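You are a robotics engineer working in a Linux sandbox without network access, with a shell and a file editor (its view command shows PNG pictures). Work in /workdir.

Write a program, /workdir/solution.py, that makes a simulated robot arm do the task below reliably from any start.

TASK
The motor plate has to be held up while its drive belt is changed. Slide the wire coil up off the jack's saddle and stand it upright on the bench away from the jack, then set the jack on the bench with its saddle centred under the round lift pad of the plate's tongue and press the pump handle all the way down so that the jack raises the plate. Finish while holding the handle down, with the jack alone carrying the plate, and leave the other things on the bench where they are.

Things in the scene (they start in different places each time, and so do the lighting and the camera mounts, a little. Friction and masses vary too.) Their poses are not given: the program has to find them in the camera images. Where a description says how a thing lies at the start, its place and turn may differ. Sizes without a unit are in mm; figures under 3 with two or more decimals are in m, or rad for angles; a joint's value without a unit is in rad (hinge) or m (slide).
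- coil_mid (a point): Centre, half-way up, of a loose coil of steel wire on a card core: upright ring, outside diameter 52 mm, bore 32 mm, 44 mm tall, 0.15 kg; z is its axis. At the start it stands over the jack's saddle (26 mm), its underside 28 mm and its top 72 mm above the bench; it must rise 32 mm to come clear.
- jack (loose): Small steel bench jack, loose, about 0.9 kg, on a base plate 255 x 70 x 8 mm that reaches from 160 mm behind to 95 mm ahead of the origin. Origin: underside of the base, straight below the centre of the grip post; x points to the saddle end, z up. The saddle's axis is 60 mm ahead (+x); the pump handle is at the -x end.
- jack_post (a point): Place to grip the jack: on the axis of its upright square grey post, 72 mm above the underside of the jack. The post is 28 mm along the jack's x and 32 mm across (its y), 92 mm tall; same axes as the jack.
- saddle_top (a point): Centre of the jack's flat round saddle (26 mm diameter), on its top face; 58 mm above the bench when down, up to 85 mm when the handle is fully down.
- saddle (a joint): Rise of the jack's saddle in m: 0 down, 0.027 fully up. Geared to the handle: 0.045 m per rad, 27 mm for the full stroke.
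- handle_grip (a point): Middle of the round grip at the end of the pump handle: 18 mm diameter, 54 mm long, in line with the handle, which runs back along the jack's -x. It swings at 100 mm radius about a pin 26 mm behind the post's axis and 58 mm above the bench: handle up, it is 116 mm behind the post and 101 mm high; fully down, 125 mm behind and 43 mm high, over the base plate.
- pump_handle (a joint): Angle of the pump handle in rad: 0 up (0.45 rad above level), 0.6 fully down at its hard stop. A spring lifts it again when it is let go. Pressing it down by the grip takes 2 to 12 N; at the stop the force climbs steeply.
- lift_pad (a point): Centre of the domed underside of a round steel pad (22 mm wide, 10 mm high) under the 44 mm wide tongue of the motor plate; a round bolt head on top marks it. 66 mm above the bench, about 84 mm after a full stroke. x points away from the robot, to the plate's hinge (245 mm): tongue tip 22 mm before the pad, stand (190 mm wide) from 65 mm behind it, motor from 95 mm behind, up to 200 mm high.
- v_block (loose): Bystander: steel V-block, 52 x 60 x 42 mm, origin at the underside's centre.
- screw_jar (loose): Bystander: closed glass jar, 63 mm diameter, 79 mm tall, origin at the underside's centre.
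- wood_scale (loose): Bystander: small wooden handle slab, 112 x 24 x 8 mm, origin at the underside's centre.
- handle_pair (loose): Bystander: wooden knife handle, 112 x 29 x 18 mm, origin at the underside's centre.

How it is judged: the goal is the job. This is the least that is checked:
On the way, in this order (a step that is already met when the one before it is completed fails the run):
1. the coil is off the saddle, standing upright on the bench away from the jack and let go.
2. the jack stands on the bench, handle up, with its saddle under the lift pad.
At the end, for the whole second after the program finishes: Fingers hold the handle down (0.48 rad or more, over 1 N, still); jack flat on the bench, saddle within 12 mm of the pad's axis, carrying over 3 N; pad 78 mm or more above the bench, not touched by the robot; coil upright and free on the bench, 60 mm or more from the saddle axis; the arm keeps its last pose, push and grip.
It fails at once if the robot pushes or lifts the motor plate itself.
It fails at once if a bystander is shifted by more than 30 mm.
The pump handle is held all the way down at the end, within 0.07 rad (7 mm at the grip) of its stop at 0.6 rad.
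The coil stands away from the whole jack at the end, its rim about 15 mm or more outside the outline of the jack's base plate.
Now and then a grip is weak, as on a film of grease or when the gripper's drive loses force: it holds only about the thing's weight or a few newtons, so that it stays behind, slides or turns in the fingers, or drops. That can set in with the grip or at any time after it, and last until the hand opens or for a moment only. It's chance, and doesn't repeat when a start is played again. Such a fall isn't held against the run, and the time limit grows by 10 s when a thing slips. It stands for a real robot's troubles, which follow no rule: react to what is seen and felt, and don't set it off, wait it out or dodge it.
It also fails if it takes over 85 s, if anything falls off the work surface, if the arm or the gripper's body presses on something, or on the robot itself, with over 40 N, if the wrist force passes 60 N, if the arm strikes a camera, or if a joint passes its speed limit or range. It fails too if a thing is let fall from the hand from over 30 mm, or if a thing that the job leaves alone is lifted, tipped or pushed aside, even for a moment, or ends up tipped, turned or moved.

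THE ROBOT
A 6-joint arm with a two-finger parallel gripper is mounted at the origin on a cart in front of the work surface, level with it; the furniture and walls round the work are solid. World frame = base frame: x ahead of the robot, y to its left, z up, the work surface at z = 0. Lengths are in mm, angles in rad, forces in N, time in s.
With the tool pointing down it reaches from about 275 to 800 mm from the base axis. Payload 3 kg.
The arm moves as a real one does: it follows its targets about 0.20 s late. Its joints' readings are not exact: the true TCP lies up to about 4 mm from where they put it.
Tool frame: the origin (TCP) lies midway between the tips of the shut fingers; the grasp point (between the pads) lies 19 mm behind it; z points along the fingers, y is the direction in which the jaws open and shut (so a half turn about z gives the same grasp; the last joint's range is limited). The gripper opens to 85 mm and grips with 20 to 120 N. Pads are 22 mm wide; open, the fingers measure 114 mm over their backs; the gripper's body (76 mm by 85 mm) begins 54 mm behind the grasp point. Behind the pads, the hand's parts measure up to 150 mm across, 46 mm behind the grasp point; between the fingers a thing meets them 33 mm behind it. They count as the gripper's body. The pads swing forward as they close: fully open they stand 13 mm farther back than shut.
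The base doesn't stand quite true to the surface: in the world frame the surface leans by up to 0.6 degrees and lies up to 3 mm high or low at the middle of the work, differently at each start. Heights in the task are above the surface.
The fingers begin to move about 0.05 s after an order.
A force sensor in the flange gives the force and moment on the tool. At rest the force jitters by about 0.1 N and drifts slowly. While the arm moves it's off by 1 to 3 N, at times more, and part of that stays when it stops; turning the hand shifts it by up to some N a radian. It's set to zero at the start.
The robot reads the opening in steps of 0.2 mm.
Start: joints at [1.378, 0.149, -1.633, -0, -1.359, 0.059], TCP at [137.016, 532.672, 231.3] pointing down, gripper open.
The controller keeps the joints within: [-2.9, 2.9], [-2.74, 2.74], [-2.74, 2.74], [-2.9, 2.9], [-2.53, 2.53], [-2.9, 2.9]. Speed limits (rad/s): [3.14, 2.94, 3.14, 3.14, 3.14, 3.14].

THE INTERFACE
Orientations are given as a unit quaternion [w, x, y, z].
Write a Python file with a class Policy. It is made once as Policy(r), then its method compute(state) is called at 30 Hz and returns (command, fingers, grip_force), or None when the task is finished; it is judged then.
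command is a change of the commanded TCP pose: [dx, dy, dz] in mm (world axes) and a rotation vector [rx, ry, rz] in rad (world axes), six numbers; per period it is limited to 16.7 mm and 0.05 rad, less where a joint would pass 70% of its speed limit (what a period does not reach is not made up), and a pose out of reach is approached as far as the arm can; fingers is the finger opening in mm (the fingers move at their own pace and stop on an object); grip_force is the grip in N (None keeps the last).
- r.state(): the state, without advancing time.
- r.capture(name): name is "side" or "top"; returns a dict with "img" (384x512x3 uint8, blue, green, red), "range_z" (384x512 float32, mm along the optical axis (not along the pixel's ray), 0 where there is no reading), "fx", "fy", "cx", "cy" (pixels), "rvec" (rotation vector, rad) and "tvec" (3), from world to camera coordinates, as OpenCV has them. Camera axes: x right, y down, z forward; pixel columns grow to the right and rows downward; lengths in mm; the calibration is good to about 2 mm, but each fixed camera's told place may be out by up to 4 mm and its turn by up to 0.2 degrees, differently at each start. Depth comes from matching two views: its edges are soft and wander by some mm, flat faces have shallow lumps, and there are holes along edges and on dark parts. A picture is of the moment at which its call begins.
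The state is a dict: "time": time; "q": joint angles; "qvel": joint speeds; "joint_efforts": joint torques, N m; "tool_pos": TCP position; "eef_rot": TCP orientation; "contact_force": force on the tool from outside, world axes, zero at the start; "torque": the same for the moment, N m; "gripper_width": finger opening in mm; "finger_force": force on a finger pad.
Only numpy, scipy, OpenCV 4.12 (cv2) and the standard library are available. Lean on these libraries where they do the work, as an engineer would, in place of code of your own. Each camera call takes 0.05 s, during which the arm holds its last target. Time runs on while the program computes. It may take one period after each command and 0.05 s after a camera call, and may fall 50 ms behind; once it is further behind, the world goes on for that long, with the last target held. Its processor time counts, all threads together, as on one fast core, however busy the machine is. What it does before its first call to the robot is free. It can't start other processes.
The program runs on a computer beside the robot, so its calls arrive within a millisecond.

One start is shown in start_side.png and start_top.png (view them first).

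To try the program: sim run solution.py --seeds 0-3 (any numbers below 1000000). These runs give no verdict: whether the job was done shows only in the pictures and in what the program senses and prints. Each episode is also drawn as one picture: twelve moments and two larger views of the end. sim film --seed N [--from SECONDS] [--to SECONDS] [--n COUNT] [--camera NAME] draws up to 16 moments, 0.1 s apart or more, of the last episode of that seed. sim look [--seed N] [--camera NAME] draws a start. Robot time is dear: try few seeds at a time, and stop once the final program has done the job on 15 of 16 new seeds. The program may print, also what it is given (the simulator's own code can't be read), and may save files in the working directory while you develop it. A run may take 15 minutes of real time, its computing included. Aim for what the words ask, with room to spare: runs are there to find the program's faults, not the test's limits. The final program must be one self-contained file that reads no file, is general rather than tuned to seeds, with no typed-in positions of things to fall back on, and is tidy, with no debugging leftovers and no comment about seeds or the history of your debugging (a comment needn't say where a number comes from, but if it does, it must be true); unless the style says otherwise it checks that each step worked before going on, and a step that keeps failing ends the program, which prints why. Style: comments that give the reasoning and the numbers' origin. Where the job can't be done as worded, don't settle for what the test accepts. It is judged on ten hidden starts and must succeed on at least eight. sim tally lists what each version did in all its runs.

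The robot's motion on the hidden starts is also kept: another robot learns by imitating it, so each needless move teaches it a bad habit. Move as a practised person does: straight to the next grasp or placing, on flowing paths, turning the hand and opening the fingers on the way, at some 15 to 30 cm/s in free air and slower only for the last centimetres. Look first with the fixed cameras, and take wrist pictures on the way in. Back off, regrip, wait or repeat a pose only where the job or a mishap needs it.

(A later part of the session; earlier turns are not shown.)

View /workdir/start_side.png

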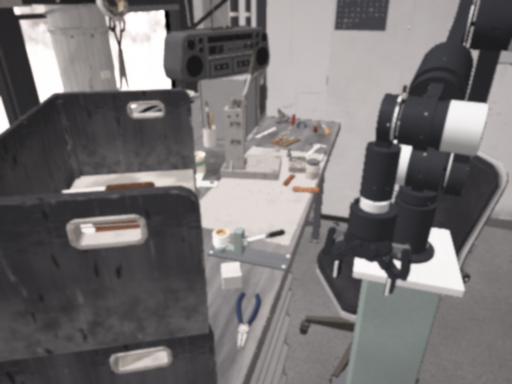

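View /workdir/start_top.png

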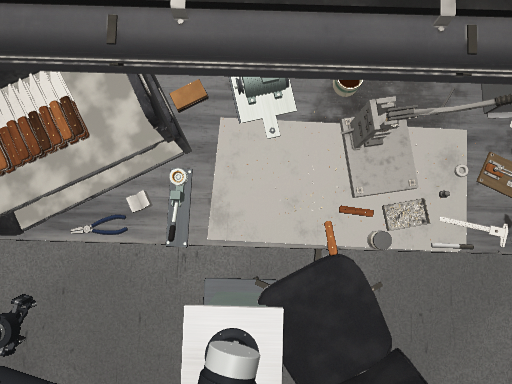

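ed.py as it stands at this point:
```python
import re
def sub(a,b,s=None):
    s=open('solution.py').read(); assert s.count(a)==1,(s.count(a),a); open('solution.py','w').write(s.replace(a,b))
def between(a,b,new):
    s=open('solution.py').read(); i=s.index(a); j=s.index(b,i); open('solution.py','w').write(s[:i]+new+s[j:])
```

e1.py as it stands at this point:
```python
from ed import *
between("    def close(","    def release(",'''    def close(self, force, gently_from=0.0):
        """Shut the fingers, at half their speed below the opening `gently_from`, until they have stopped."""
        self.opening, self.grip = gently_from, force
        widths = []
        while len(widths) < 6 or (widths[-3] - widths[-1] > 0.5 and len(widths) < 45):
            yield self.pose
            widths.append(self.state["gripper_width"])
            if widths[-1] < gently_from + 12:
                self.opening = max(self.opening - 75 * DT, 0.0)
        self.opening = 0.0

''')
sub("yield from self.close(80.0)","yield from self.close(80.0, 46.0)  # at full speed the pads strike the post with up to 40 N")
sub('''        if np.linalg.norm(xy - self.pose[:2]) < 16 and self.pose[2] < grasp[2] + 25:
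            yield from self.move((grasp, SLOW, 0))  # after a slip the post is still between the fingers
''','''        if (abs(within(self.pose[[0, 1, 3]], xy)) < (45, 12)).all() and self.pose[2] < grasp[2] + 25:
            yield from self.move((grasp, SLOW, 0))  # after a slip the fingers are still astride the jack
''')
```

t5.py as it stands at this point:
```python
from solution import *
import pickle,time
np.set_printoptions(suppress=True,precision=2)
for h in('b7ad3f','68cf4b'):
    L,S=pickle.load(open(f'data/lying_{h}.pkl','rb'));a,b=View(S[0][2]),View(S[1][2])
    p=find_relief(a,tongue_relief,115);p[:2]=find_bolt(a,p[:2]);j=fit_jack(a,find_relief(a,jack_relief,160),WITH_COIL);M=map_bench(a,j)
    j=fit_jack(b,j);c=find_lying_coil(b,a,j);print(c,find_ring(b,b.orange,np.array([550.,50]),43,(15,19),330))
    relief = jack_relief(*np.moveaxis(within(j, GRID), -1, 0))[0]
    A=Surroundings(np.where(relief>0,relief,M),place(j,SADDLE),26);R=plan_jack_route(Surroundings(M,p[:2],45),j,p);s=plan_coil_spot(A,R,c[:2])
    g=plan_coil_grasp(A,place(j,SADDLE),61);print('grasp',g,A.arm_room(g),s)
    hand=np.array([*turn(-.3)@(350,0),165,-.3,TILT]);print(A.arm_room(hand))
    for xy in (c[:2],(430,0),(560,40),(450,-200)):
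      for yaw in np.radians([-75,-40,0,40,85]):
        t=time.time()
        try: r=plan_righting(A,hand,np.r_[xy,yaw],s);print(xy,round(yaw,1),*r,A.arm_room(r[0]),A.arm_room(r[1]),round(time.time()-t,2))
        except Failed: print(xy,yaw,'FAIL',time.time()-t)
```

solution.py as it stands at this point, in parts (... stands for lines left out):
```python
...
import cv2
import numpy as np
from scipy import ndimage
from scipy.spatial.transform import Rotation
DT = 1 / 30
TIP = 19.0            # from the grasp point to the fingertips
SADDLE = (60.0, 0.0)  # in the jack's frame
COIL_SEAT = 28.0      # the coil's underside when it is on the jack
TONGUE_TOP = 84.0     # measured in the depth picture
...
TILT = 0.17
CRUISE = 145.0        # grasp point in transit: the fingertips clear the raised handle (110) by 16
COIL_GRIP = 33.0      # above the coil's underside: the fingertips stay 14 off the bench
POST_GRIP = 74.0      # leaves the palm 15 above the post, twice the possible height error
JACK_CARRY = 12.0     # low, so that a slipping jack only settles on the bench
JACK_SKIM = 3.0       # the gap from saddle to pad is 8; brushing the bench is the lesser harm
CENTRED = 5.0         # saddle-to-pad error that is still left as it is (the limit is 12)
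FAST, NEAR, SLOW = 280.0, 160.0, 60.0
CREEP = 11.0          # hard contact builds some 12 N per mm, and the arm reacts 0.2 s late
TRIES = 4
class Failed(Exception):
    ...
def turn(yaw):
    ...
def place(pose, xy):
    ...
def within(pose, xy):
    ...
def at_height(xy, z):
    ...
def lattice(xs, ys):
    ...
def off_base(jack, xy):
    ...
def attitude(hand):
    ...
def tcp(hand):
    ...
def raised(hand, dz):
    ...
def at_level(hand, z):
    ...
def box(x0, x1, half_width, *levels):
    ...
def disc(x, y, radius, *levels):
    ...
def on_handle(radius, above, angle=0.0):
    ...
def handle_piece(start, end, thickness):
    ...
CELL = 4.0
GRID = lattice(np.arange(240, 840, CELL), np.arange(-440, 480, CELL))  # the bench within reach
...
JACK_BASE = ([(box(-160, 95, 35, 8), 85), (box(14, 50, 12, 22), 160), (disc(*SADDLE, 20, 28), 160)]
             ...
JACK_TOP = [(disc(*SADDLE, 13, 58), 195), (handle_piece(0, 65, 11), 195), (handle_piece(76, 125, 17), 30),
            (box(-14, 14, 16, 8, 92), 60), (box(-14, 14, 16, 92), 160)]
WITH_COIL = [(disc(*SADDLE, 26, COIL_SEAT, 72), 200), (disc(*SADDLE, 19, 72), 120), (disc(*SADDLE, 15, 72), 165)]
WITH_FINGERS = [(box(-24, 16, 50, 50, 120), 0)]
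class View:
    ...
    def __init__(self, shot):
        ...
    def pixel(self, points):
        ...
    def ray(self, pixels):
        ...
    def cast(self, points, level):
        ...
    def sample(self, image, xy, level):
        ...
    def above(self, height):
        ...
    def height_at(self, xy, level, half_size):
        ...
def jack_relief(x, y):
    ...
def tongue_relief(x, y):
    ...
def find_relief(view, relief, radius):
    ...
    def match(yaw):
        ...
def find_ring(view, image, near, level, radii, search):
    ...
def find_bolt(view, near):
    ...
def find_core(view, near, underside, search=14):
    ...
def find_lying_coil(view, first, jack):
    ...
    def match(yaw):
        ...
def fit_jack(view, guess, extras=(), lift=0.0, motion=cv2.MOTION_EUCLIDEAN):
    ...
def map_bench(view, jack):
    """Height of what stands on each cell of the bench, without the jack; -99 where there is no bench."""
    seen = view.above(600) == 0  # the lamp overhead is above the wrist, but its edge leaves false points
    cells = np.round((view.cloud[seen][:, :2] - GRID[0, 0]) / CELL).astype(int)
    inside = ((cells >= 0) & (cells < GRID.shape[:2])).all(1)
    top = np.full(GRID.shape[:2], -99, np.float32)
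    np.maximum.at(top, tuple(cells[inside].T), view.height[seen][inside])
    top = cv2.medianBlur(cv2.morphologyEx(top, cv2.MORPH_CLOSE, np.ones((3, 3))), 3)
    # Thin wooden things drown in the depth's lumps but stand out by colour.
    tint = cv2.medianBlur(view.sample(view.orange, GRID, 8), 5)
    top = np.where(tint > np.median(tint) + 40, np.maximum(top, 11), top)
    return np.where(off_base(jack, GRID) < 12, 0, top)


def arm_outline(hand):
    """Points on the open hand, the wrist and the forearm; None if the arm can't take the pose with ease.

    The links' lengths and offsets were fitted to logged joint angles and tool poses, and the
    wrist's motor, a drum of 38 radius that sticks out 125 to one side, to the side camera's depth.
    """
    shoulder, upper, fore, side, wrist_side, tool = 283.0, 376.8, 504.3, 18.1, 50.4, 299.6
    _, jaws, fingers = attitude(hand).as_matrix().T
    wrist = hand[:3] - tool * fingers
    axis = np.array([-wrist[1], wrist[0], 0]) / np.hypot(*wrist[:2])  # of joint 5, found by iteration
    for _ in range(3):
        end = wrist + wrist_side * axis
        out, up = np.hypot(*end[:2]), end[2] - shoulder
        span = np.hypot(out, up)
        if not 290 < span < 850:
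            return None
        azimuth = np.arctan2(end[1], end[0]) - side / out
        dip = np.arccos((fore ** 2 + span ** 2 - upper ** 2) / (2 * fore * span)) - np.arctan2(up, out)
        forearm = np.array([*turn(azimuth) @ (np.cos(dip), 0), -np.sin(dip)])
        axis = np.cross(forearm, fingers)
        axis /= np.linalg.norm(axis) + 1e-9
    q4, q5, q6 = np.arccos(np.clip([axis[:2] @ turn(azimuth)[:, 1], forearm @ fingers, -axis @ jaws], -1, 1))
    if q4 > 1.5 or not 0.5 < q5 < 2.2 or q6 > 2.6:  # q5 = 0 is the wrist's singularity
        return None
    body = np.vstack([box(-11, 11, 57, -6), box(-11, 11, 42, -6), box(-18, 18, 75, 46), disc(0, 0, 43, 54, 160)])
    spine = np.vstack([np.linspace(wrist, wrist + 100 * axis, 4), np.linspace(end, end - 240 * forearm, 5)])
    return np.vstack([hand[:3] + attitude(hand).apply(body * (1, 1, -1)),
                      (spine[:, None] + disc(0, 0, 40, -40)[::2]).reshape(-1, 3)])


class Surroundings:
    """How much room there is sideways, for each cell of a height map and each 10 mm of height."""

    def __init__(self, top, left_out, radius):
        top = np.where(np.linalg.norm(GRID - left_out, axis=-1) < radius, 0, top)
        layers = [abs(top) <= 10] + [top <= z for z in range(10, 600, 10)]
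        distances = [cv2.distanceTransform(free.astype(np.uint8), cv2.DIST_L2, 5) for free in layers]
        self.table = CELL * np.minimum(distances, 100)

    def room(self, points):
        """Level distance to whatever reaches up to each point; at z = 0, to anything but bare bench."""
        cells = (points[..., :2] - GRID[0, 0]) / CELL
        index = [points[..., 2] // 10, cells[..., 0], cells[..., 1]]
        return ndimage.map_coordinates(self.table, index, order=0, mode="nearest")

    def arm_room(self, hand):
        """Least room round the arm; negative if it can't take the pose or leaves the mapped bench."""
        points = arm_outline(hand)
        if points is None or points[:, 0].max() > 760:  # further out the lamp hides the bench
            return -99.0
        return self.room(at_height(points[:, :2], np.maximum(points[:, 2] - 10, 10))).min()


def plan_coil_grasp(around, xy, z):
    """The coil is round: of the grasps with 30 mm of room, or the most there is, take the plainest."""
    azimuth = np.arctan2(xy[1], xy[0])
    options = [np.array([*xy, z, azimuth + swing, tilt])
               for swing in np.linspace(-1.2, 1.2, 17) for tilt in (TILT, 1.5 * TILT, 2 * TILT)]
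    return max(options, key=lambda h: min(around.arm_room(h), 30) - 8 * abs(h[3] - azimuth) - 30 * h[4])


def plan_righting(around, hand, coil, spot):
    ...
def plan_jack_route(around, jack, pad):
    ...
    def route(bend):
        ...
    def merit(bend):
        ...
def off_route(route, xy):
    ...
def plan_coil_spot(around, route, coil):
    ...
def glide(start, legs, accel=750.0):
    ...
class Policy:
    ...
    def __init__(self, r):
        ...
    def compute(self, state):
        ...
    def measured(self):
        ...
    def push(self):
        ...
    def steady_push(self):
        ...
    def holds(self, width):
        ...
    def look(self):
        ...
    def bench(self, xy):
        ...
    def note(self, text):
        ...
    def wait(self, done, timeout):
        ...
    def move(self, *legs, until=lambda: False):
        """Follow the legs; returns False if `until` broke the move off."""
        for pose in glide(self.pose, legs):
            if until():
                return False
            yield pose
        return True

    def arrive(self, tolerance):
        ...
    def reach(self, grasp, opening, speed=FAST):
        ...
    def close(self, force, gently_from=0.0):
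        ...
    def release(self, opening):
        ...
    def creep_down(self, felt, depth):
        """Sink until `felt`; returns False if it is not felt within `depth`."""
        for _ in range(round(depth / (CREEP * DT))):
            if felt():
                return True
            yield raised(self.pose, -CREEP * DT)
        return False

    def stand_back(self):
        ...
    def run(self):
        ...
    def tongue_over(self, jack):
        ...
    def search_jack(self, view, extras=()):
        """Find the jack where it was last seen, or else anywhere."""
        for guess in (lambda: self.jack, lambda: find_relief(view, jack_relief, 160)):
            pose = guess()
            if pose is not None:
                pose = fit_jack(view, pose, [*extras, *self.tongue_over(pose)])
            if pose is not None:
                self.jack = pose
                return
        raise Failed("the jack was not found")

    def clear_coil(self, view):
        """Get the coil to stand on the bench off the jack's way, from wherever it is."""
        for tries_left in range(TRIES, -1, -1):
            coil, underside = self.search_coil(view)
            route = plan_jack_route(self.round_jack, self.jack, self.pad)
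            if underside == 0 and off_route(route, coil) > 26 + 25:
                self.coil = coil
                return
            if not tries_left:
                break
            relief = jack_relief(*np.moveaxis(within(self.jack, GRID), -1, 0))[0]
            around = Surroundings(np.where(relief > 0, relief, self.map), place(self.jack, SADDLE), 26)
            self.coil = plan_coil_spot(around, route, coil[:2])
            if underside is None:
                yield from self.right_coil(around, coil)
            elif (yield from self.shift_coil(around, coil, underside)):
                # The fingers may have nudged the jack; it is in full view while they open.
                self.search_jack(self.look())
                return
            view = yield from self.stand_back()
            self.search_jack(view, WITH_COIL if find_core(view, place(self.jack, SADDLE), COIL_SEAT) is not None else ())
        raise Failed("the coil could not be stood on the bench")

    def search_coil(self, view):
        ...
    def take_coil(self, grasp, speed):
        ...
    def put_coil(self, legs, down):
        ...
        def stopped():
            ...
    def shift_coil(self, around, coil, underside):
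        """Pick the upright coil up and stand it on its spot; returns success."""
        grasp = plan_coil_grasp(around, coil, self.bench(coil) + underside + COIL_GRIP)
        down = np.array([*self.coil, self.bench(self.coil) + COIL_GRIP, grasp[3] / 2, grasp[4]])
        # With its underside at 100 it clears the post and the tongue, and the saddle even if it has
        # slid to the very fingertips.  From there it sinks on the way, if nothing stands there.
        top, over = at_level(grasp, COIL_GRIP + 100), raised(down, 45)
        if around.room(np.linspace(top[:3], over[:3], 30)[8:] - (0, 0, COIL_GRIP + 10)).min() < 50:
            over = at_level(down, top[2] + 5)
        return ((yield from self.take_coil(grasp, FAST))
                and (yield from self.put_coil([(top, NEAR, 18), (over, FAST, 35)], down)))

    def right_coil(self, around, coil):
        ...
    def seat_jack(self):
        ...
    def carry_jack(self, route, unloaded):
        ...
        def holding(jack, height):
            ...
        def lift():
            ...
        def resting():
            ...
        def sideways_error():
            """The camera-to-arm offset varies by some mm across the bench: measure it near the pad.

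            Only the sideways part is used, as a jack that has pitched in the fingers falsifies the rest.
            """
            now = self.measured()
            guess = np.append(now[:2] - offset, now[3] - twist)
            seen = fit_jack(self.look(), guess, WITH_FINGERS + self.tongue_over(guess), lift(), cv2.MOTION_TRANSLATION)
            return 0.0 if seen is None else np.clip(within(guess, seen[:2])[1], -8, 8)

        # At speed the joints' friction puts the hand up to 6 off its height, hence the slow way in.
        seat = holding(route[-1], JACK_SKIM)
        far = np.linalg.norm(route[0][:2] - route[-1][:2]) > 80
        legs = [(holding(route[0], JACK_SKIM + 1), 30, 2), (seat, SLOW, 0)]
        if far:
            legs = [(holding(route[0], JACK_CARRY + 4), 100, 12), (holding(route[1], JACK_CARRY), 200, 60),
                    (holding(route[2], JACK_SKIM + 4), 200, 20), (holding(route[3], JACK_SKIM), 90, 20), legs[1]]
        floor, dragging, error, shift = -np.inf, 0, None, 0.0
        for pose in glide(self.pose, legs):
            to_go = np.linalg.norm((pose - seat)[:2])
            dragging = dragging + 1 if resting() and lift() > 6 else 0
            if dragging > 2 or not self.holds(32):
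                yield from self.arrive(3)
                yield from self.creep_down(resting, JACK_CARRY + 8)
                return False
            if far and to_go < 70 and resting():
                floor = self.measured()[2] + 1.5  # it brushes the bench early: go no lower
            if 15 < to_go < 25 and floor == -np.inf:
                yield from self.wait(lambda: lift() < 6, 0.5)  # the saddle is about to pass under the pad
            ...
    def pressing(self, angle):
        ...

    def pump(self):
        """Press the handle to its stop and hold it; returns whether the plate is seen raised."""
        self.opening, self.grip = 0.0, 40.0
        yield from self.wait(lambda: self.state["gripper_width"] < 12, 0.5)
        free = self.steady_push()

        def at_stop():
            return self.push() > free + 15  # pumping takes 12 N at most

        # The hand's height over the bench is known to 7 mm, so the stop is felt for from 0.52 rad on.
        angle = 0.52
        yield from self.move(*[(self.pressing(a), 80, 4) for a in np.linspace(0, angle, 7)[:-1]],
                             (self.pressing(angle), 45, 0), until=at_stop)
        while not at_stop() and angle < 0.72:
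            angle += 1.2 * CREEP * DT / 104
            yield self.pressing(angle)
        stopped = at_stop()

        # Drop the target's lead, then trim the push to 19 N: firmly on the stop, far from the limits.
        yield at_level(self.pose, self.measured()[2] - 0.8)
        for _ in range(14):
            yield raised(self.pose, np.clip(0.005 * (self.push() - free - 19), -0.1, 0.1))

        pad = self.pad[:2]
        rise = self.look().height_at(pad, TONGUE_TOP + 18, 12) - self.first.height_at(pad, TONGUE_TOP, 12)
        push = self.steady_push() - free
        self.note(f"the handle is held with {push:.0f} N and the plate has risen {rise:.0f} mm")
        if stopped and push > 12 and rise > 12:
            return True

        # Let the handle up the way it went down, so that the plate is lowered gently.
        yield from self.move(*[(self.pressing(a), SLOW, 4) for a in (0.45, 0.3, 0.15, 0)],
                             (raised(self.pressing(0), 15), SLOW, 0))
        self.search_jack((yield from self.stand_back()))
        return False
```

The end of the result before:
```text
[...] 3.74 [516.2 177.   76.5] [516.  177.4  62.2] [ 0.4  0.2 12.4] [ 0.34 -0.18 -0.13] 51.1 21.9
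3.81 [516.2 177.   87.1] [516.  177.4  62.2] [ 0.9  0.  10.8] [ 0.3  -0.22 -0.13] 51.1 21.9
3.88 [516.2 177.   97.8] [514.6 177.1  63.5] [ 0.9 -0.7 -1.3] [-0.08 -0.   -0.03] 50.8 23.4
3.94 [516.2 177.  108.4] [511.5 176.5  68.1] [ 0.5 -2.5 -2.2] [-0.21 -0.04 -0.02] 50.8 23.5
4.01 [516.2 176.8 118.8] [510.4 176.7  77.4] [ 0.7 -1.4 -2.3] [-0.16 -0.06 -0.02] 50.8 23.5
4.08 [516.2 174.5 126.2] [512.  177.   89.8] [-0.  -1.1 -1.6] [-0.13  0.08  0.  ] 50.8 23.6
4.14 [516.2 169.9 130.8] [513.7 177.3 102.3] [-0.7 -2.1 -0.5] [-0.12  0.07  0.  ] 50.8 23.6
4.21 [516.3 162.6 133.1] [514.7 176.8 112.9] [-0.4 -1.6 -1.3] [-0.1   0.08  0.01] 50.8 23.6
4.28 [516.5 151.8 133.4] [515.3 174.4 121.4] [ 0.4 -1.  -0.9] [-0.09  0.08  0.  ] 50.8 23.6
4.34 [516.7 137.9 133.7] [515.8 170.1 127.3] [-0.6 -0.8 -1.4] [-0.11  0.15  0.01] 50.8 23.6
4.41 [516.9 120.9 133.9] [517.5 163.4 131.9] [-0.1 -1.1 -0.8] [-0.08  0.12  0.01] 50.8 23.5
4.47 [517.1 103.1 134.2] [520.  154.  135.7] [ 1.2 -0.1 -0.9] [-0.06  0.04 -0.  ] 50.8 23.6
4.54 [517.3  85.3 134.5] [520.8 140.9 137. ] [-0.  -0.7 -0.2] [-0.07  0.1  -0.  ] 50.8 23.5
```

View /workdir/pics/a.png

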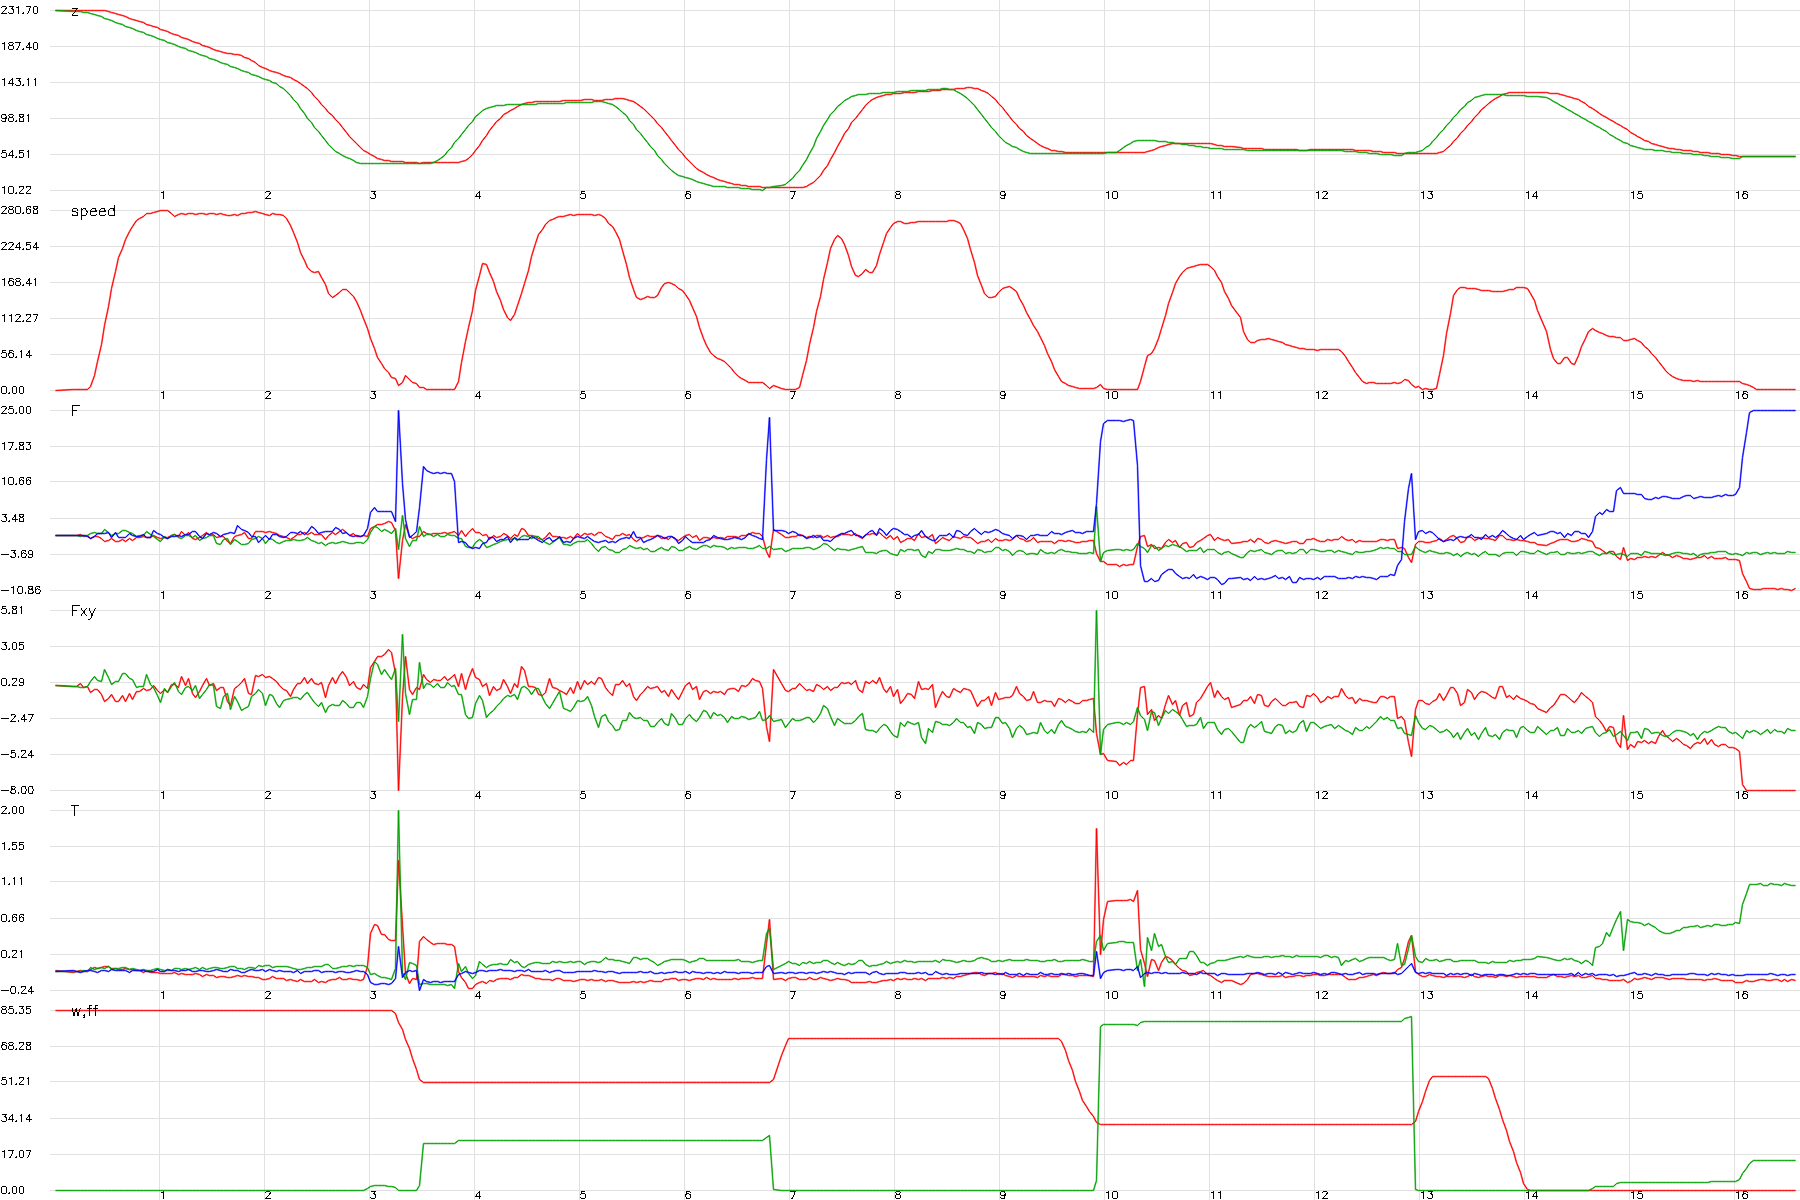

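```bash
cd /workdir; cat > t6.py <<'E'
from solution import *
import pickle,glob
np.set_printoptions(suppress=True,precision=2)
shots=[pickle.load(open(f,'rb'))['top'] for f in sorted(glob.glob('data/s?.pkl'))]+[pickle.load(open(f'logs/{h}.pkl','rb'))[1][0][2] for h in '3cf1a8 973f35 63bc49 158177 c92ef4 552c1a'.split()]
for c in shots:
    a=View(c);j=fit_jack(a,find_relief(a,jack_relief,160),WITH_COIL);M=map_bench(a,j)
    relief = jack_relief(*np.moveaxis(within(j, GRID), -1, 0))[0]
    A=Surroundings(np.where(relief>0,relief,M),place(j,SADDLE),26);o=[]
    for dz in(-2,2):
        g=plan_coil_grasp(A,place(j,SADDLE),61+dz);o+=[g[3]-j[2],g[4],A.arm_room(g)]
    B=Surroundings(M,j[:2],1)
    start=np.array([137,532.7,250,1.32,0])
    print(place(j,SADDLE),round(j[2],2),np.array(o),'post',B.arm_room(np.r_[j[:2],74,j[2],TILT]),'way',min(B.arm_room(p) for p in np.linspace(start,at_level(g,155),30)))
E
python3 t6.py
```

```text
[552.83 179.3 ] -0.09 [0.4  0.17 0.   0.7  0.17 8.  ] post 75.90079 way 36.787598
[514.39 130.16] -0.31 [0.56 0.17 0.   0.71 0.17 8.  ] post 110.30078 way 90.30079
[531.72 138.99] -0.55 [ 0.81  0.17  0.    0.81  0.17 12.  ] post 70.30079 way 64.72559
[498.38 112.71] -0.48 [0.7  0.17 0.   0.85 0.17 8.  ] post 112.68838 way 99.07598
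[528.16 116.15] -0.48 [0.7  0.17 0.   0.85 0.17 8.  ] post 87.875984 way 83.08839
[495.16 108.84] -0.56 [0.78 0.17 0.   0.78 0.17 8.79] post 113.45118 way 108.66358
[602.37  88.4 ] -0.35 [ 0.49  0.17  0.    0.79  0.17 12.  ] post 44.0 way 39.975197
[517.   178.04] -0.02 [ 0.35  0.17  0.    0.8   0.17 11.2 ] post 109.45118 way 59.96279
[582.52  84.51] -0.15 [0.29 0.17 0.   0.74 0.17 8.79] post 80.7876 way 53.587593
[514.08 163.26] -0.34 [ 0.65  0.17  0.    0.8   0.17 12.  ] post 89.59998 way 73.575195
[545.43 138.32] -0.2 [0.45 0.17 0.   0.75 0.17 8.  ] post 91.875984 way 55.137993
[551.47 118.3 ] -0.13 [0.34 0.17 0.   0.79 0.17 8.  ] post 100.66358 way 62.37519
[515.76 151.7 ] -0.31 [0.59 0.17 0.   0.74 0.17 8.  ] post 91.92558 way 75.15039
[526.62 119.28] -0.22 [0.44 0.17 0.   0.74 0.17 8.  ] post 111.05118 way 83.08839
```

```bash
cd /workdir; cat > e1.py <<'E'
from ed import *
sub('''    return np.where(off_base(jack, GRID) < 12, 0, top)
''','''    top = np.where(top > 10, top + 8, top)  # for the errors of the depth and of the arm
    return np.where(off_base(jack, GRID) < 12, 0, top)
''')
sub('''each cell of a height map and each 10 mm of height."""
''','''each cell of a height map and each of a stack of levels."""

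    LEVELS = np.r_[10:130:4, 130:600:15]
''')
sub("[top <= z for z in range(10, 600, 10)]","[top <= z for z in self.LEVELS]")
sub("[points[..., 2] // 10, cells","[np.searchsorted(self.LEVELS, points[..., 2]), cells")
sub("return self.room(at_height(points[:, :2], np.maximum(points[:, 2] - 10, 10))).min()","return self.room(at_height(points[:, :2], np.maximum(points[:, 2], 11))).min()")
sub('''    return max(options, key=lambda h: min(around.arm_room(h), 30) - 8 * abs(h[3] - azimuth) - 30 * h[4])
''','''    best = max(options, key=lambda h: min(around.arm_room(h), 30) - 8 * abs(h[3] - azimuth) - 30 * h[4])
    if around.arm_room(best) < 4:
        raise Failed("there is no room for the hand at the coil")
    return best
''')
sub("[8:] - (0, 0, COIL_GRIP + 10))","[8:] - (0, 0, COIL_GRIP + 5))")
E
python3 e1.py; python3 t6.py; python3 t5.py | grep -c FAIL
```

```text
[552.83 179.3 ] -0.09 [ 0.25  0.17 34.38  0.25  0.17 34.38] post 75.90079 way 38.3628
[514.39 130.16] -0.31 [ 0.26  0.17 34.36  0.26  0.17 34.36] post 110.30078 way 80.725586
[531.72 138.99] -0.55 [ 0.36  0.17 33.58  0.36  0.17 33.58] post 70.30079 way 54.362793
[498.38 112.71] -0.48 [ 0.4   0.17 29.58  0.4   0.17 29.58] post 112.68838 way 91.875984
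[528.16 116.15] -0.48 [ 0.25  0.17 33.58  0.25  0.17 33.58] post 87.875984 way 65.56279
[495.16 108.84] -0.56 [ 0.33  0.17 32.79  0.33  0.17 32.79] post 113.45118 way 95.875984
[602.37  88.4 ] -0.35 [ 0.49  0.17 25.58  0.49  0.17 25.58] post 44.0 way 25.5752
[517.   178.04] -0.02 [ 0.35  0.17 33.6   0.35  0.17 33.6 ] post 109.45118 way 63.15039
[582.52  84.51] -0.15 [ 0.29  0.17 31.96  0.29  0.17 31.96] post 80.7876 way 43.937996
[514.08 163.26] -0.34 [ 0.35  0.17 30.36  0.35  0.17 30.36] post 89.59998 way 66.36279
[545.43 138.32] -0.2 [ 0.3   0.17 31.96  0.3   0.17 31.96] post 91.875984 way 55.1504
[551.47 118.3 ] -0.13 [ 0.19  0.17 37.56  0.19  0.17 37.56] post 100.66358 way 59.96279
[515.76 151.7 ] -0.31 [ 0.29  0.17 34.36  0.29  0.17 34.36] post 91.92558 way 67.11319
[526.62 119.28] -0.22 [ 0.29  0.17 31.96  0.29  0.17 31.96] post 111.05118 way 83.08839
1
```

```bash
cd /workdir; cat > e1.py <<'E'
from ed import *
sub('''            if far and to_go < 70 and resting():
                floor = self.measured()[2] + 1.5  # it brushes the bench early: go no lower
''','''            if far and to_go < 70 and self.push() > unloaded + 6:
                floor = self.measured()[2] + 1.5  # the whole base is on the bench early: go no lower
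''')
sub("lambda: lift() < 6, 0.5","lambda: lift() < 5, 0.5")
between("        def at_stop():","        pad = self.pad[:2]",'''        # The hand's height over the bench is known to 7, so the stop is felt for from 0.52 rad on.
        angle = 0.52
        yield from self.move(*[(self.pressing(a), 80, 4) for a in np.linspace(0, angle, 7)[:-1]],
                             (self.pressing(angle), 45, 0), until=lambda: self.push() > free + 18)
        pumping = min(self.steady_push(), free + 12)  # it takes 12 N at most
        while self.push() < pumping + 6 and angle < 0.72:
            angle += 0.004  # 12 mm/s at the fingertips
            yield self.pressing(angle)

        # Drop the target's lead, then trim the push towards 12 N on the stop itself while it settles.
        yield at_level(self.pose, self.measured()[2] - 0.8)
        for _ in range(12):
            yield raised(self.pose, np.clip(0.005 * (self.push() - pumping - 12), -0.1, 0.1))

''')
between("        push = self.steady_push() - free","            return True\n\n        # Let the handle",'''        push = self.steady_push()
        self.note(f"the handle is held with {push - free:.0f} N and the plate has risen {rise:.0f} mm")
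        if push > pumping + 4 and rise > 14:  # a full stroke gives 18 or 19, read to about 2
''')
sub('''            self.search_jack(view, WITH_COIL if find_core(view, place(self.jack, SADDLE), COIL_SEAT) is not None else ())
''','''            cleared = find_core(view, place(self.jack, SADDLE), COIL_SEAT) is None
            self.search_jack(view, () if cleared else WITH_COIL)
''')
between("        for guess in (lambda: self.jack","    def clear_coil",'''        def fit(guess):
            return fit_jack(view, guess, [*extras, *self.tongue_over(guess)])

        if self.jack is not None:
            self.jack = fit(self.jack)
        if self.jack is None:
            self.jack = fit(find_relief(view, jack_relief, 160))
        if self.jack is None:
            raise Failed("the jack was not found")

''')
E
python3 e1.py; awk 'length>120{print FILENAME": "FNR}' solution.py; sed -n '/^# -* acting/,$p' solution.py
```

```text
# ------------------------------------------------------------------------------------ acting

class Policy:
    """The job is a generator that yields the next commanded hand pose once per period."""

    def __init__(self, r):
        self.robot = r
        self.state = r.state()
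        self.pose = self.measured()
        self.opening, self.grip = 85.0, 30.0
        self.pushes = []
        self.first = self.map = self.round_jack = self.middle = None  # the scene as first seen
        self.pad = self.jack = self.coil = None                       # where things are, or are being put
        self.sideways = 0.0  # the hand's reading less the camera's, across the jack; known once it is gripped
        self.job = self.run()

    def compute(self, state):
        self.state = state
        self.pushes = self.pushes[-7:] + [state["contact_force"][2]]
        try:
            target = next(self.job, None)
        except Failed as reason:
            print("Stopped:", reason)
            return None
        if target is None:
            return None
        # What the controller cuts off a command is lost, so stay within its limits (16.7 mm, 0.05 rad).
        step = target - self.pose
        target = self.pose + step / max(1, np.linalg.norm(step[:3]) / 12, np.linalg.norm(step[3:]) / 0.048)
        change = np.r_[tcp(target) - tcp(self.pose), (attitude(target) * attitude(self.pose).inv()).as_rotvec()]
        self.pose = target
        return change, self.opening, self.grip

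    # -- senses

    def measured(self):
        rotation = Rotation.from_quat(self.state["eef_rot"], scalar_first=True)
        yaw, pitch, _ = rotation.as_euler("ZYX")
        return np.r_[self.state["tool_pos"] - rotation.apply([0, 0, TIP]), yaw, -pitch]

    def push(self):
        """Upward force on the hand.  Its zero shifts as the hand turns, so only changes count."""
        return self.pushes[-1]

    def steady_push(self):
        return np.median(self.pushes)

    def holds(self, width):
        return abs(self.state["gripper_width"] - width) < 4

    def look(self):
        return View(self.robot.capture("top"))

    def bench(self, xy):
        """Height of the bench: 0 amid the work, give or take 3, and leaning as the camera saw it."""
        return (np.asarray(xy[:2]) - self.middle) @ self.first.slope

    def note(self, text):
        print(f"{self.state['time']:5.1f} s  {text}")

    # -- elementary moves

    def wait(self, done, timeout):
        for _ in range(round(timeout / DT)):
            if done():
                return
            yield self.pose

    def move(self, *legs, until=lambda: False):
        """Follow the legs; returns False if `until` broke the move off."""
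        for pose in glide(self.pose, legs):
            if until():
                return False
            yield pose
        return True

    def arrive(self, tolerance):
        yield from self.wait(lambda: np.linalg.norm((self.measured() - self.pose)[:3]) < tolerance, 0.6)

    def reach(self, grasp, opening, speed=FAST):
        """Arc over everything loose on the bench and come straight down on a grasp."""
        self.opening = opening
        legs = [(at_level(grasp, CRUISE + 10), speed, 45), (raised(grasp, 15), NEAR, 5), (grasp, SLOW, 0)]
        if self.pose[2] < CRUISE - 10:
            legs.insert(0, (at_level(self.pose, CRUISE), speed, np.clip(CRUISE - 45 - self.pose[2], 15, 50)))
        yield from self.move(*legs)
        yield from self.arrive(4)

    def close(self, force, gently_from=0.0):
        """Shut the fingers, at half their speed below the opening `gently_from`, until they have stopped."""
        self.opening, self.grip = gently_from, force
        widths = []
        while len(widths) < 6 or (widths[-3] - widths[-1] > 0.5 and len(widths) < 45):
            yield self.pose
            widths.append(self.state["gripper_width"])
            if widths[-1] < gently_from + 12:
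                self.opening = max(self.opening - 75 * DT, 0.0)
        self.opening = 0.0

    def release(self, opening):
        """Open the fingers and take back the lead of the target, which would press on the bench."""
        self.opening = opening
        yield from [at_level(self.pose, self.measured()[2] + 0.5)] * 2

    def creep_down(self, felt, depth):
        """Sink until `felt`; returns False if it is not felt within `depth`."""
        for _ in range(round(depth / (CREEP * DT))):
            if felt():
                return True
            yield raised(self.pose, -CREEP * DT)
        return False

    def stand_back(self):
        """After a mishap: rise, draw back to the bench's edge, out of the camera's way, and look."""
        self.opening = max(self.opening, 56.0)
        azimuth = np.clip(np.arctan2(self.pose[1], self.pose[0]) - 0.3, -0.5, 0.0)
        aside = np.array([*turn(azimuth) @ (350, 0), CRUISE + 20, azimuth, TILT])
        speed = FAST if abs(self.pose[4]) < 2 * TILT else NEAR
        yield from self.move((at_level(self.pose, max(self.pose[2], CRUISE + 10)), NEAR, 25), (aside, speed, 0))
        yield from self.arrive(10)
        return self.look()

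    # -- the job

    def run(self):
        view = self.first = self.look()
        self.pad = find_relief(view, tongue_relief, 115)
        bolt = find_bolt(view, self.pad[:2])
        if bolt is None:
            raise Failed("the bolt head over the lift pad was not found")
        self.pad[:2] = bolt
        self.search_jack(view, WITH_COIL)
        self.middle = (self.jack[:2] + bolt) / 2
        self.map = map_bench(view, self.jack)
        self.round_jack = Surroundings(self.map, bolt, 45)  # the jack passes under the tongue

        yield from self.clear_coil(view)
        for _ in range(TRIES):
            if (yield from self.seat_jack()) and (yield from self.pump()):
                return
        raise Failed("the jack could not be seated and pumped")

    def tongue_over(self, jack):
        """The tongue as a part that hides the jack."""
        corners = place(self.pad, box(-25, 70, 25, 0)[:, :2])
        return [(at_height(within(jack, corners), TONGUE_TOP), 0)]

    def search_jack(self, view, extras=()):
        """Find the jack where it was last seen, or else anywhere."""
        def fit(guess):
            return fit_jack(view, guess, [*extras, *self.tongue_over(guess)])

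        if self.jack is not None:
            self.jack = fit(self.jack)
        if self.jack is None:
            self.jack = fit(find_relief(view, jack_relief, 160))
        if self.jack is None:
            raise Failed("the jack was not found")

    def clear_coil(self, view):
        """Get the coil to stand on the bench off the jack's way, from wherever it is."""
        for tries_left in range(TRIES, -1, -1):
            coil, underside = self.search_coil(view)
            route = plan_jack_route(self.round_jack, self.jack, self.pad)
            if underside == 0 and off_route(route, coil) > 26 + 25:
                self.coil = coil
                return
            if not tries_left:
                break
            relief = jack_relief(*np.moveaxis(within(self.jack, GRID), -1, 0))[0]
            around = Surroundings(np.where(relief > 0, relief, self.map), place(self.jack, SADDLE), 26)
            self.coil = plan_coil_spot(around, route, coil[:2])
            if underside is None:
                yield from self.right_coil(around, coil)
            elif (yield from self.shift_coil(around, coil, underside)):
                # The fingers may have nudged the jack; it is in full view while they open.
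                self.search_jack(self.look())
                return
            view = yield from self.stand_back()
            cleared = find_core(view, place(self.jack, SADDLE), COIL_SEAT) is None
            self.search_jack(view, () if cleared else WITH_COIL)
        raise Failed("the coil could not be stood on the bench")

    def search_coil(self, view):
        """The upright coil's axis and the height of its underside, or the lying coil's pose and None."""
        coil = find_core(view, place(self.jack, SADDLE), COIL_SEAT, 6)
        if coil is not None and view.height_at(coil, 72, 14) < 85:
            return coil, COIL_SEAT
        coil = find_core(view, self.middle, 0, 330)
        if coil is not None and off_base(self.jack, coil) > 26:
            return coil, 0.0
        if coil is not None:  # it has landed on the jack; soft edges make its top read about 4 low
            underside = max(view.height_at(coil, 60, 14) - 40, 4.0)
            return view.cast(np.append(coil, 43), underside + 43), underside
        coil = find_lying_coil(view, self.first, self.jack)
        if coil is None:
            raise Failed("the coil was not found")
        return coil, None

    def take_coil(self, grasp, speed):
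        yield from self.reach(grasp, 85.0, speed)
        yield from self.close(22.0)  # ample for 1.5 N, and it gives way if the coil is set down too hard
        if not self.holds(52):
            self.note("the fingers did not close on the coil")
        return self.holds(52)

    def put_coil(self, legs, down):
        """Follow the legs, sink until the coil is felt to land and let go; False if it was lost."""
        def stopped():
            landing = np.linalg.norm((self.pose - down)[:2]) < 10 and self.pose[2] < down[2] + 35
            return not self.holds(52) or (landing and self.push() > self.steady_push() + 6)

        if (yield from self.move(*legs, (raised(down, 20), NEAR, 5), (raised(down, 2), 45, 0), until=stopped)):
            yield from self.creep_down(stopped, 12)
        if not self.holds(52):
            self.note("the coil slipped out of the fingers")
            return False
        yield from self.release(72.0)
        return True

    def shift_coil(self, around, coil, underside):
        """Pick the upright coil up and stand it on its spot; returns success."""
        grasp = plan_coil_grasp(around, coil, self.bench(coil) + underside + COIL_GRIP)
        down = np.array([*self.coil, self.bench(self.coil) + COIL_GRIP, grasp[3] / 2, grasp[4]])
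        # With its underside at 100 it clears the post and the tongue, and the saddle even if it has
        # slid to the very fingertips.  From there it sinks on the way, if nothing stands there.
        top, over = at_level(grasp, COIL_GRIP + 100), raised(down, 45)
        if around.room(np.linspace(top[:3], over[:3], 30)[8:] - (0, 0, COIL_GRIP + 5)).min() < 50:
            over = at_level(down, top[2] + 5)
        return ((yield from self.take_coil(grasp, FAST))
                and (yield from self.put_coil([(top, NEAR, 18), (over, FAST, 35)], down)))

    def right_coil(self, around, coil):
        """Stand a coil that has fallen on its side on end again."""
        self.note("the coil lies on its side")
        grasp, down = (raised(pose, self.bench(pose)) for pose in plan_righting(around, self.pose, coil, self.coil))
        if (yield from self.take_coil(grasp, NEAR)):
            yield from self.put_coil([(at_level(grasp, CRUISE), NEAR, 25), (at_level(down, CRUISE), NEAR, 25)], down)

    def seat_jack(self):
        """Stand the jack under the pad and leave the shut fingers over its handle; returns success."""
        xy = place(self.jack, (0, self.sideways))
        grasp = np.array([*xy, self.bench(xy) + POST_GRIP, self.jack[2], TILT])
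        if (abs(within(self.pose[[0, 1, 3]], xy)) < (45, 12)).all() and self.pose[2] < grasp[2] + 25:
            yield from self.move((grasp, SLOW, 0))  # after a slip the fingers are still astride the jack
            yield from self.arrive(2)
        else:
            yield from self.reach(grasp, 72.0)
        unloaded = self.steady_push()
        yield from self.close(80.0, 46.0)  # at full speed the pads strike the post with up to 40 N

        view = self.look()
        if find_core(view, self.coil, 0) is None and view.height_at(self.coil, 44, 26) < 100:
            self.note("the coil does not stand where it was put")
            yield from self.release(64.0)
            view = yield from self.stand_back()
            self.search_jack(view)
            yield from self.clear_coil(view)
            return False
        if not self.holds(32):
            self.note("the fingers did not close on the post")
            yield from self.release(64.0)
            self.search_jack((yield from self.stand_back()))
            return False

        # Closing has centred the jack in the fingers, so it is measured anew unless too much is hidden.
        held = fit_jack(view, self.jack, WITH_FINGERS + self.tongue_over(self.jack))
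        if held is not None and np.linalg.norm(place(held, SADDLE) - self.pad[:2]) > 60:
            self.jack = held
        route = plan_jack_route(self.round_jack, self.jack, self.pad)
        if not (yield from self.carry_jack(route, unloaded)):
            self.note("the jack slipped in the fingers")
            yield from self.release(64.0)
            yield from self.wait(lambda: self.holds(64), 0.6)
            guess = np.append(self.pose[:2] - turn(self.pose[3]) @ (0, self.sideways), self.pose[3])
            self.jack = fit_jack(self.look(), guess, WITH_FINGERS + self.tongue_over(guess))
            if self.jack is None:
                self.search_jack((yield from self.stand_back()))
            return False

        # Let go, hop over the post and the rod to the grip, and shut the fingers on the way.
        self.jack = route[-1]
        yield from self.release(54.0)
        ready = raised(self.pressing(0.0), 14)
        clear = at_level(self.pose + 0.25 * (ready - self.pose), ready[2] + 4)
        for pose in glide(self.pose, [(clear, NEAR, 35), (ready, NEAR, 0)]):
            if self.measured()[2] > ready[2] - 20:
                self.opening, self.grip = 0.0, 40.0
            yield pose
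        self.jack = fit_jack(self.look(), self.jack, self.tongue_over(self.jack))
        if self.jack is None:
            self.note("the jack is not seen under the tongue")
            self.search_jack((yield from self.stand_back()))
            return False
        error = np.linalg.norm(place(self.jack, SADDLE) - self.pad[:2])
        self.note(f"the saddle is {error:.1f} mm from the pad's axis")
        return error < CENTRED

    def carry_jack(self, route, unloaded):
        """Carry the gripped jack along its route and set it down; returns False if it slips on the way."""
        hand = self.measured()
        offset, twist, datum = hand[:2] - route[0][:2], hand[3] - route[0][2], hand[2] - self.bench(hand)
        self.sideways = within(route[0], hand[:2])[1]

        def holding(jack, height):
            xy = jack[:2] + offset
            return np.array([*xy, datum + self.bench(xy) + height, jack[2] + twist, TILT])

        def lift():
            now = self.measured()
            return now[2] - self.bench(now) - datum

        def resting():
            return self.push() > unloaded - 4  # about half of the jack's 9 N is off the fingers

        def sideways_error():
            """The camera-to-arm offset varies by some mm across the bench: measure it near the pad.

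            Only the sideways part is used, as a jack that has pitched in the fingers falsifies the rest.
            """
            now = self.measured()
            guess = np.append(now[:2] - offset, now[3] - twist)
            seen = fit_jack(self.look(), guess, WITH_FINGERS + self.tongue_over(guess), lift(), cv2.MOTION_TRANSLATION)
            return 0.0 if seen is None else np.clip(within(guess, seen[:2])[1], -8, 8)

        # At speed the joints' friction puts the hand up to 6 off its height, hence the slow way in.
        seat = holding(route[-1], JACK_SKIM)
        far = np.linalg.norm(route[0][:2] - route[-1][:2]) > 80
        legs = [(holding(route[0], JACK_SKIM + 1), 30, 2), (seat, SLOW, 0)]
        if far:
            legs = [(holding(route[0], JACK_CARRY + 4), 100, 12), (holding(route[1], JACK_CARRY), 200, 60),
                    (holding(route[2], JACK_SKIM + 4), 200, 20), (holding(route[3], JACK_SKIM), 90, 20), legs[1]]
        floor, dragging, error, shift = -np.inf, 0, None, 0.0
        for pose in glide(self.pose, legs):
            to_go = np.linalg.norm((pose - seat)[:2])
            dragging = dragging + 1 if resting() and lift() > 6 else 0
            if dragging > 2 or not self.holds(32):
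                yield from self.arrive(3)
                yield from self.creep_down(resting, JACK_CARRY + 8)
                return False
            if far and to_go < 70 and self.push() > unloaded + 6:
                floor = self.measured()[2] + 1.5  # the whole base is on the bench early: go no lower
            if 15 < to_go < 25 and floor == -np.inf:
                yield from self.wait(lambda: lift() < 5, 0.5)  # the saddle is about to pass under the pad
            if far and to_go < 60:
                error = sideways_error() if error is None else error
                shift -= 0.2 * (shift + error)
            yield np.array([*place(pose[[0, 1, 3]], (0, shift)), max(pose[2], floor), *pose[3:]])
        self.sideways += shift
        yield from self.creep_down(resting, 12)
        yield at_level(self.pose, self.measured()[2])
        yield from self.arrive(1.5)  # if it has landed early, the lagging arm slides it home
        return self.holds(32)

    def pressing(self, angle):
        """Hand pose with the shut fingertips on the handle's grip at this handle angle.

        The hand leans more than the handle ever dips, so it is always the tips' rear edge that
        touches.  That edge follows the arc of one point of the grip, so it doesn't drag the jack.
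        """
        point = on_handle(104, 9, angle)
        xy = place(self.jack, (point[0], self.sideways))
        hand = np.array([*xy, self.bench(xy) + point[2], self.jack[2], TILT])
        hand[:3] -= attitude(hand).apply([-11, 0, TIP])
        return hand

    def pump(self):
        """Press the handle to its stop and hold it; returns whether the plate is seen raised."""
        self.opening, self.grip = 0.0, 40.0
        yield from self.wait(lambda: self.state["gripper_width"] < 12, 0.5)
        free = self.steady_push()

        # The hand's height over the bench is known to 7, so the stop is felt for from 0.52 rad on.
        angle = 0.52
        yield from self.move(*[(self.pressing(a), 80, 4) for a in np.linspace(0, angle, 7)[:-1]],
                             (self.pressing(angle), 45, 0), until=lambda: self.push() > free + 18)
        pumping = min(self.steady_push(), free + 12)  # it takes 12 N at most
        while self.push() < pumping + 6 and angle < 0.72:
            angle += 0.004  # 12 mm/s at the fingertips
            yield self.pressing(angle)

        # Drop the target's lead, then trim the push towards 12 N on the stop itself while it settles.
        yield at_level(self.pose, self.measured()[2] - 0.8)
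        for _ in range(12):
            yield raised(self.pose, np.clip(0.005 * (self.push() - pumping - 12), -0.1, 0.1))

        pad = self.pad[:2]
        rise = self.look().height_at(pad, TONGUE_TOP + 18, 12) - self.first.height_at(pad, TONGUE_TOP, 12)
        push = self.steady_push()
        self.note(f"the handle is held with {push - free:.0f} N and the plate has risen {rise:.0f} mm")
        if push > pumping + 4 and rise > 14:  # a full stroke gives 18 or 19, read to about 2
            return True

        # Let the handle up the way it went down, so that the plate is lowered gently.
        yield from self.move(*[(self.pressing(a), SLOW, 4) for a in (0.45, 0.3, 0.15, 0)],
                             (raised(self.pressing(0), 15), SLOW, 0))
        self.search_jack((yield from self.stand_back()))
        return False
```

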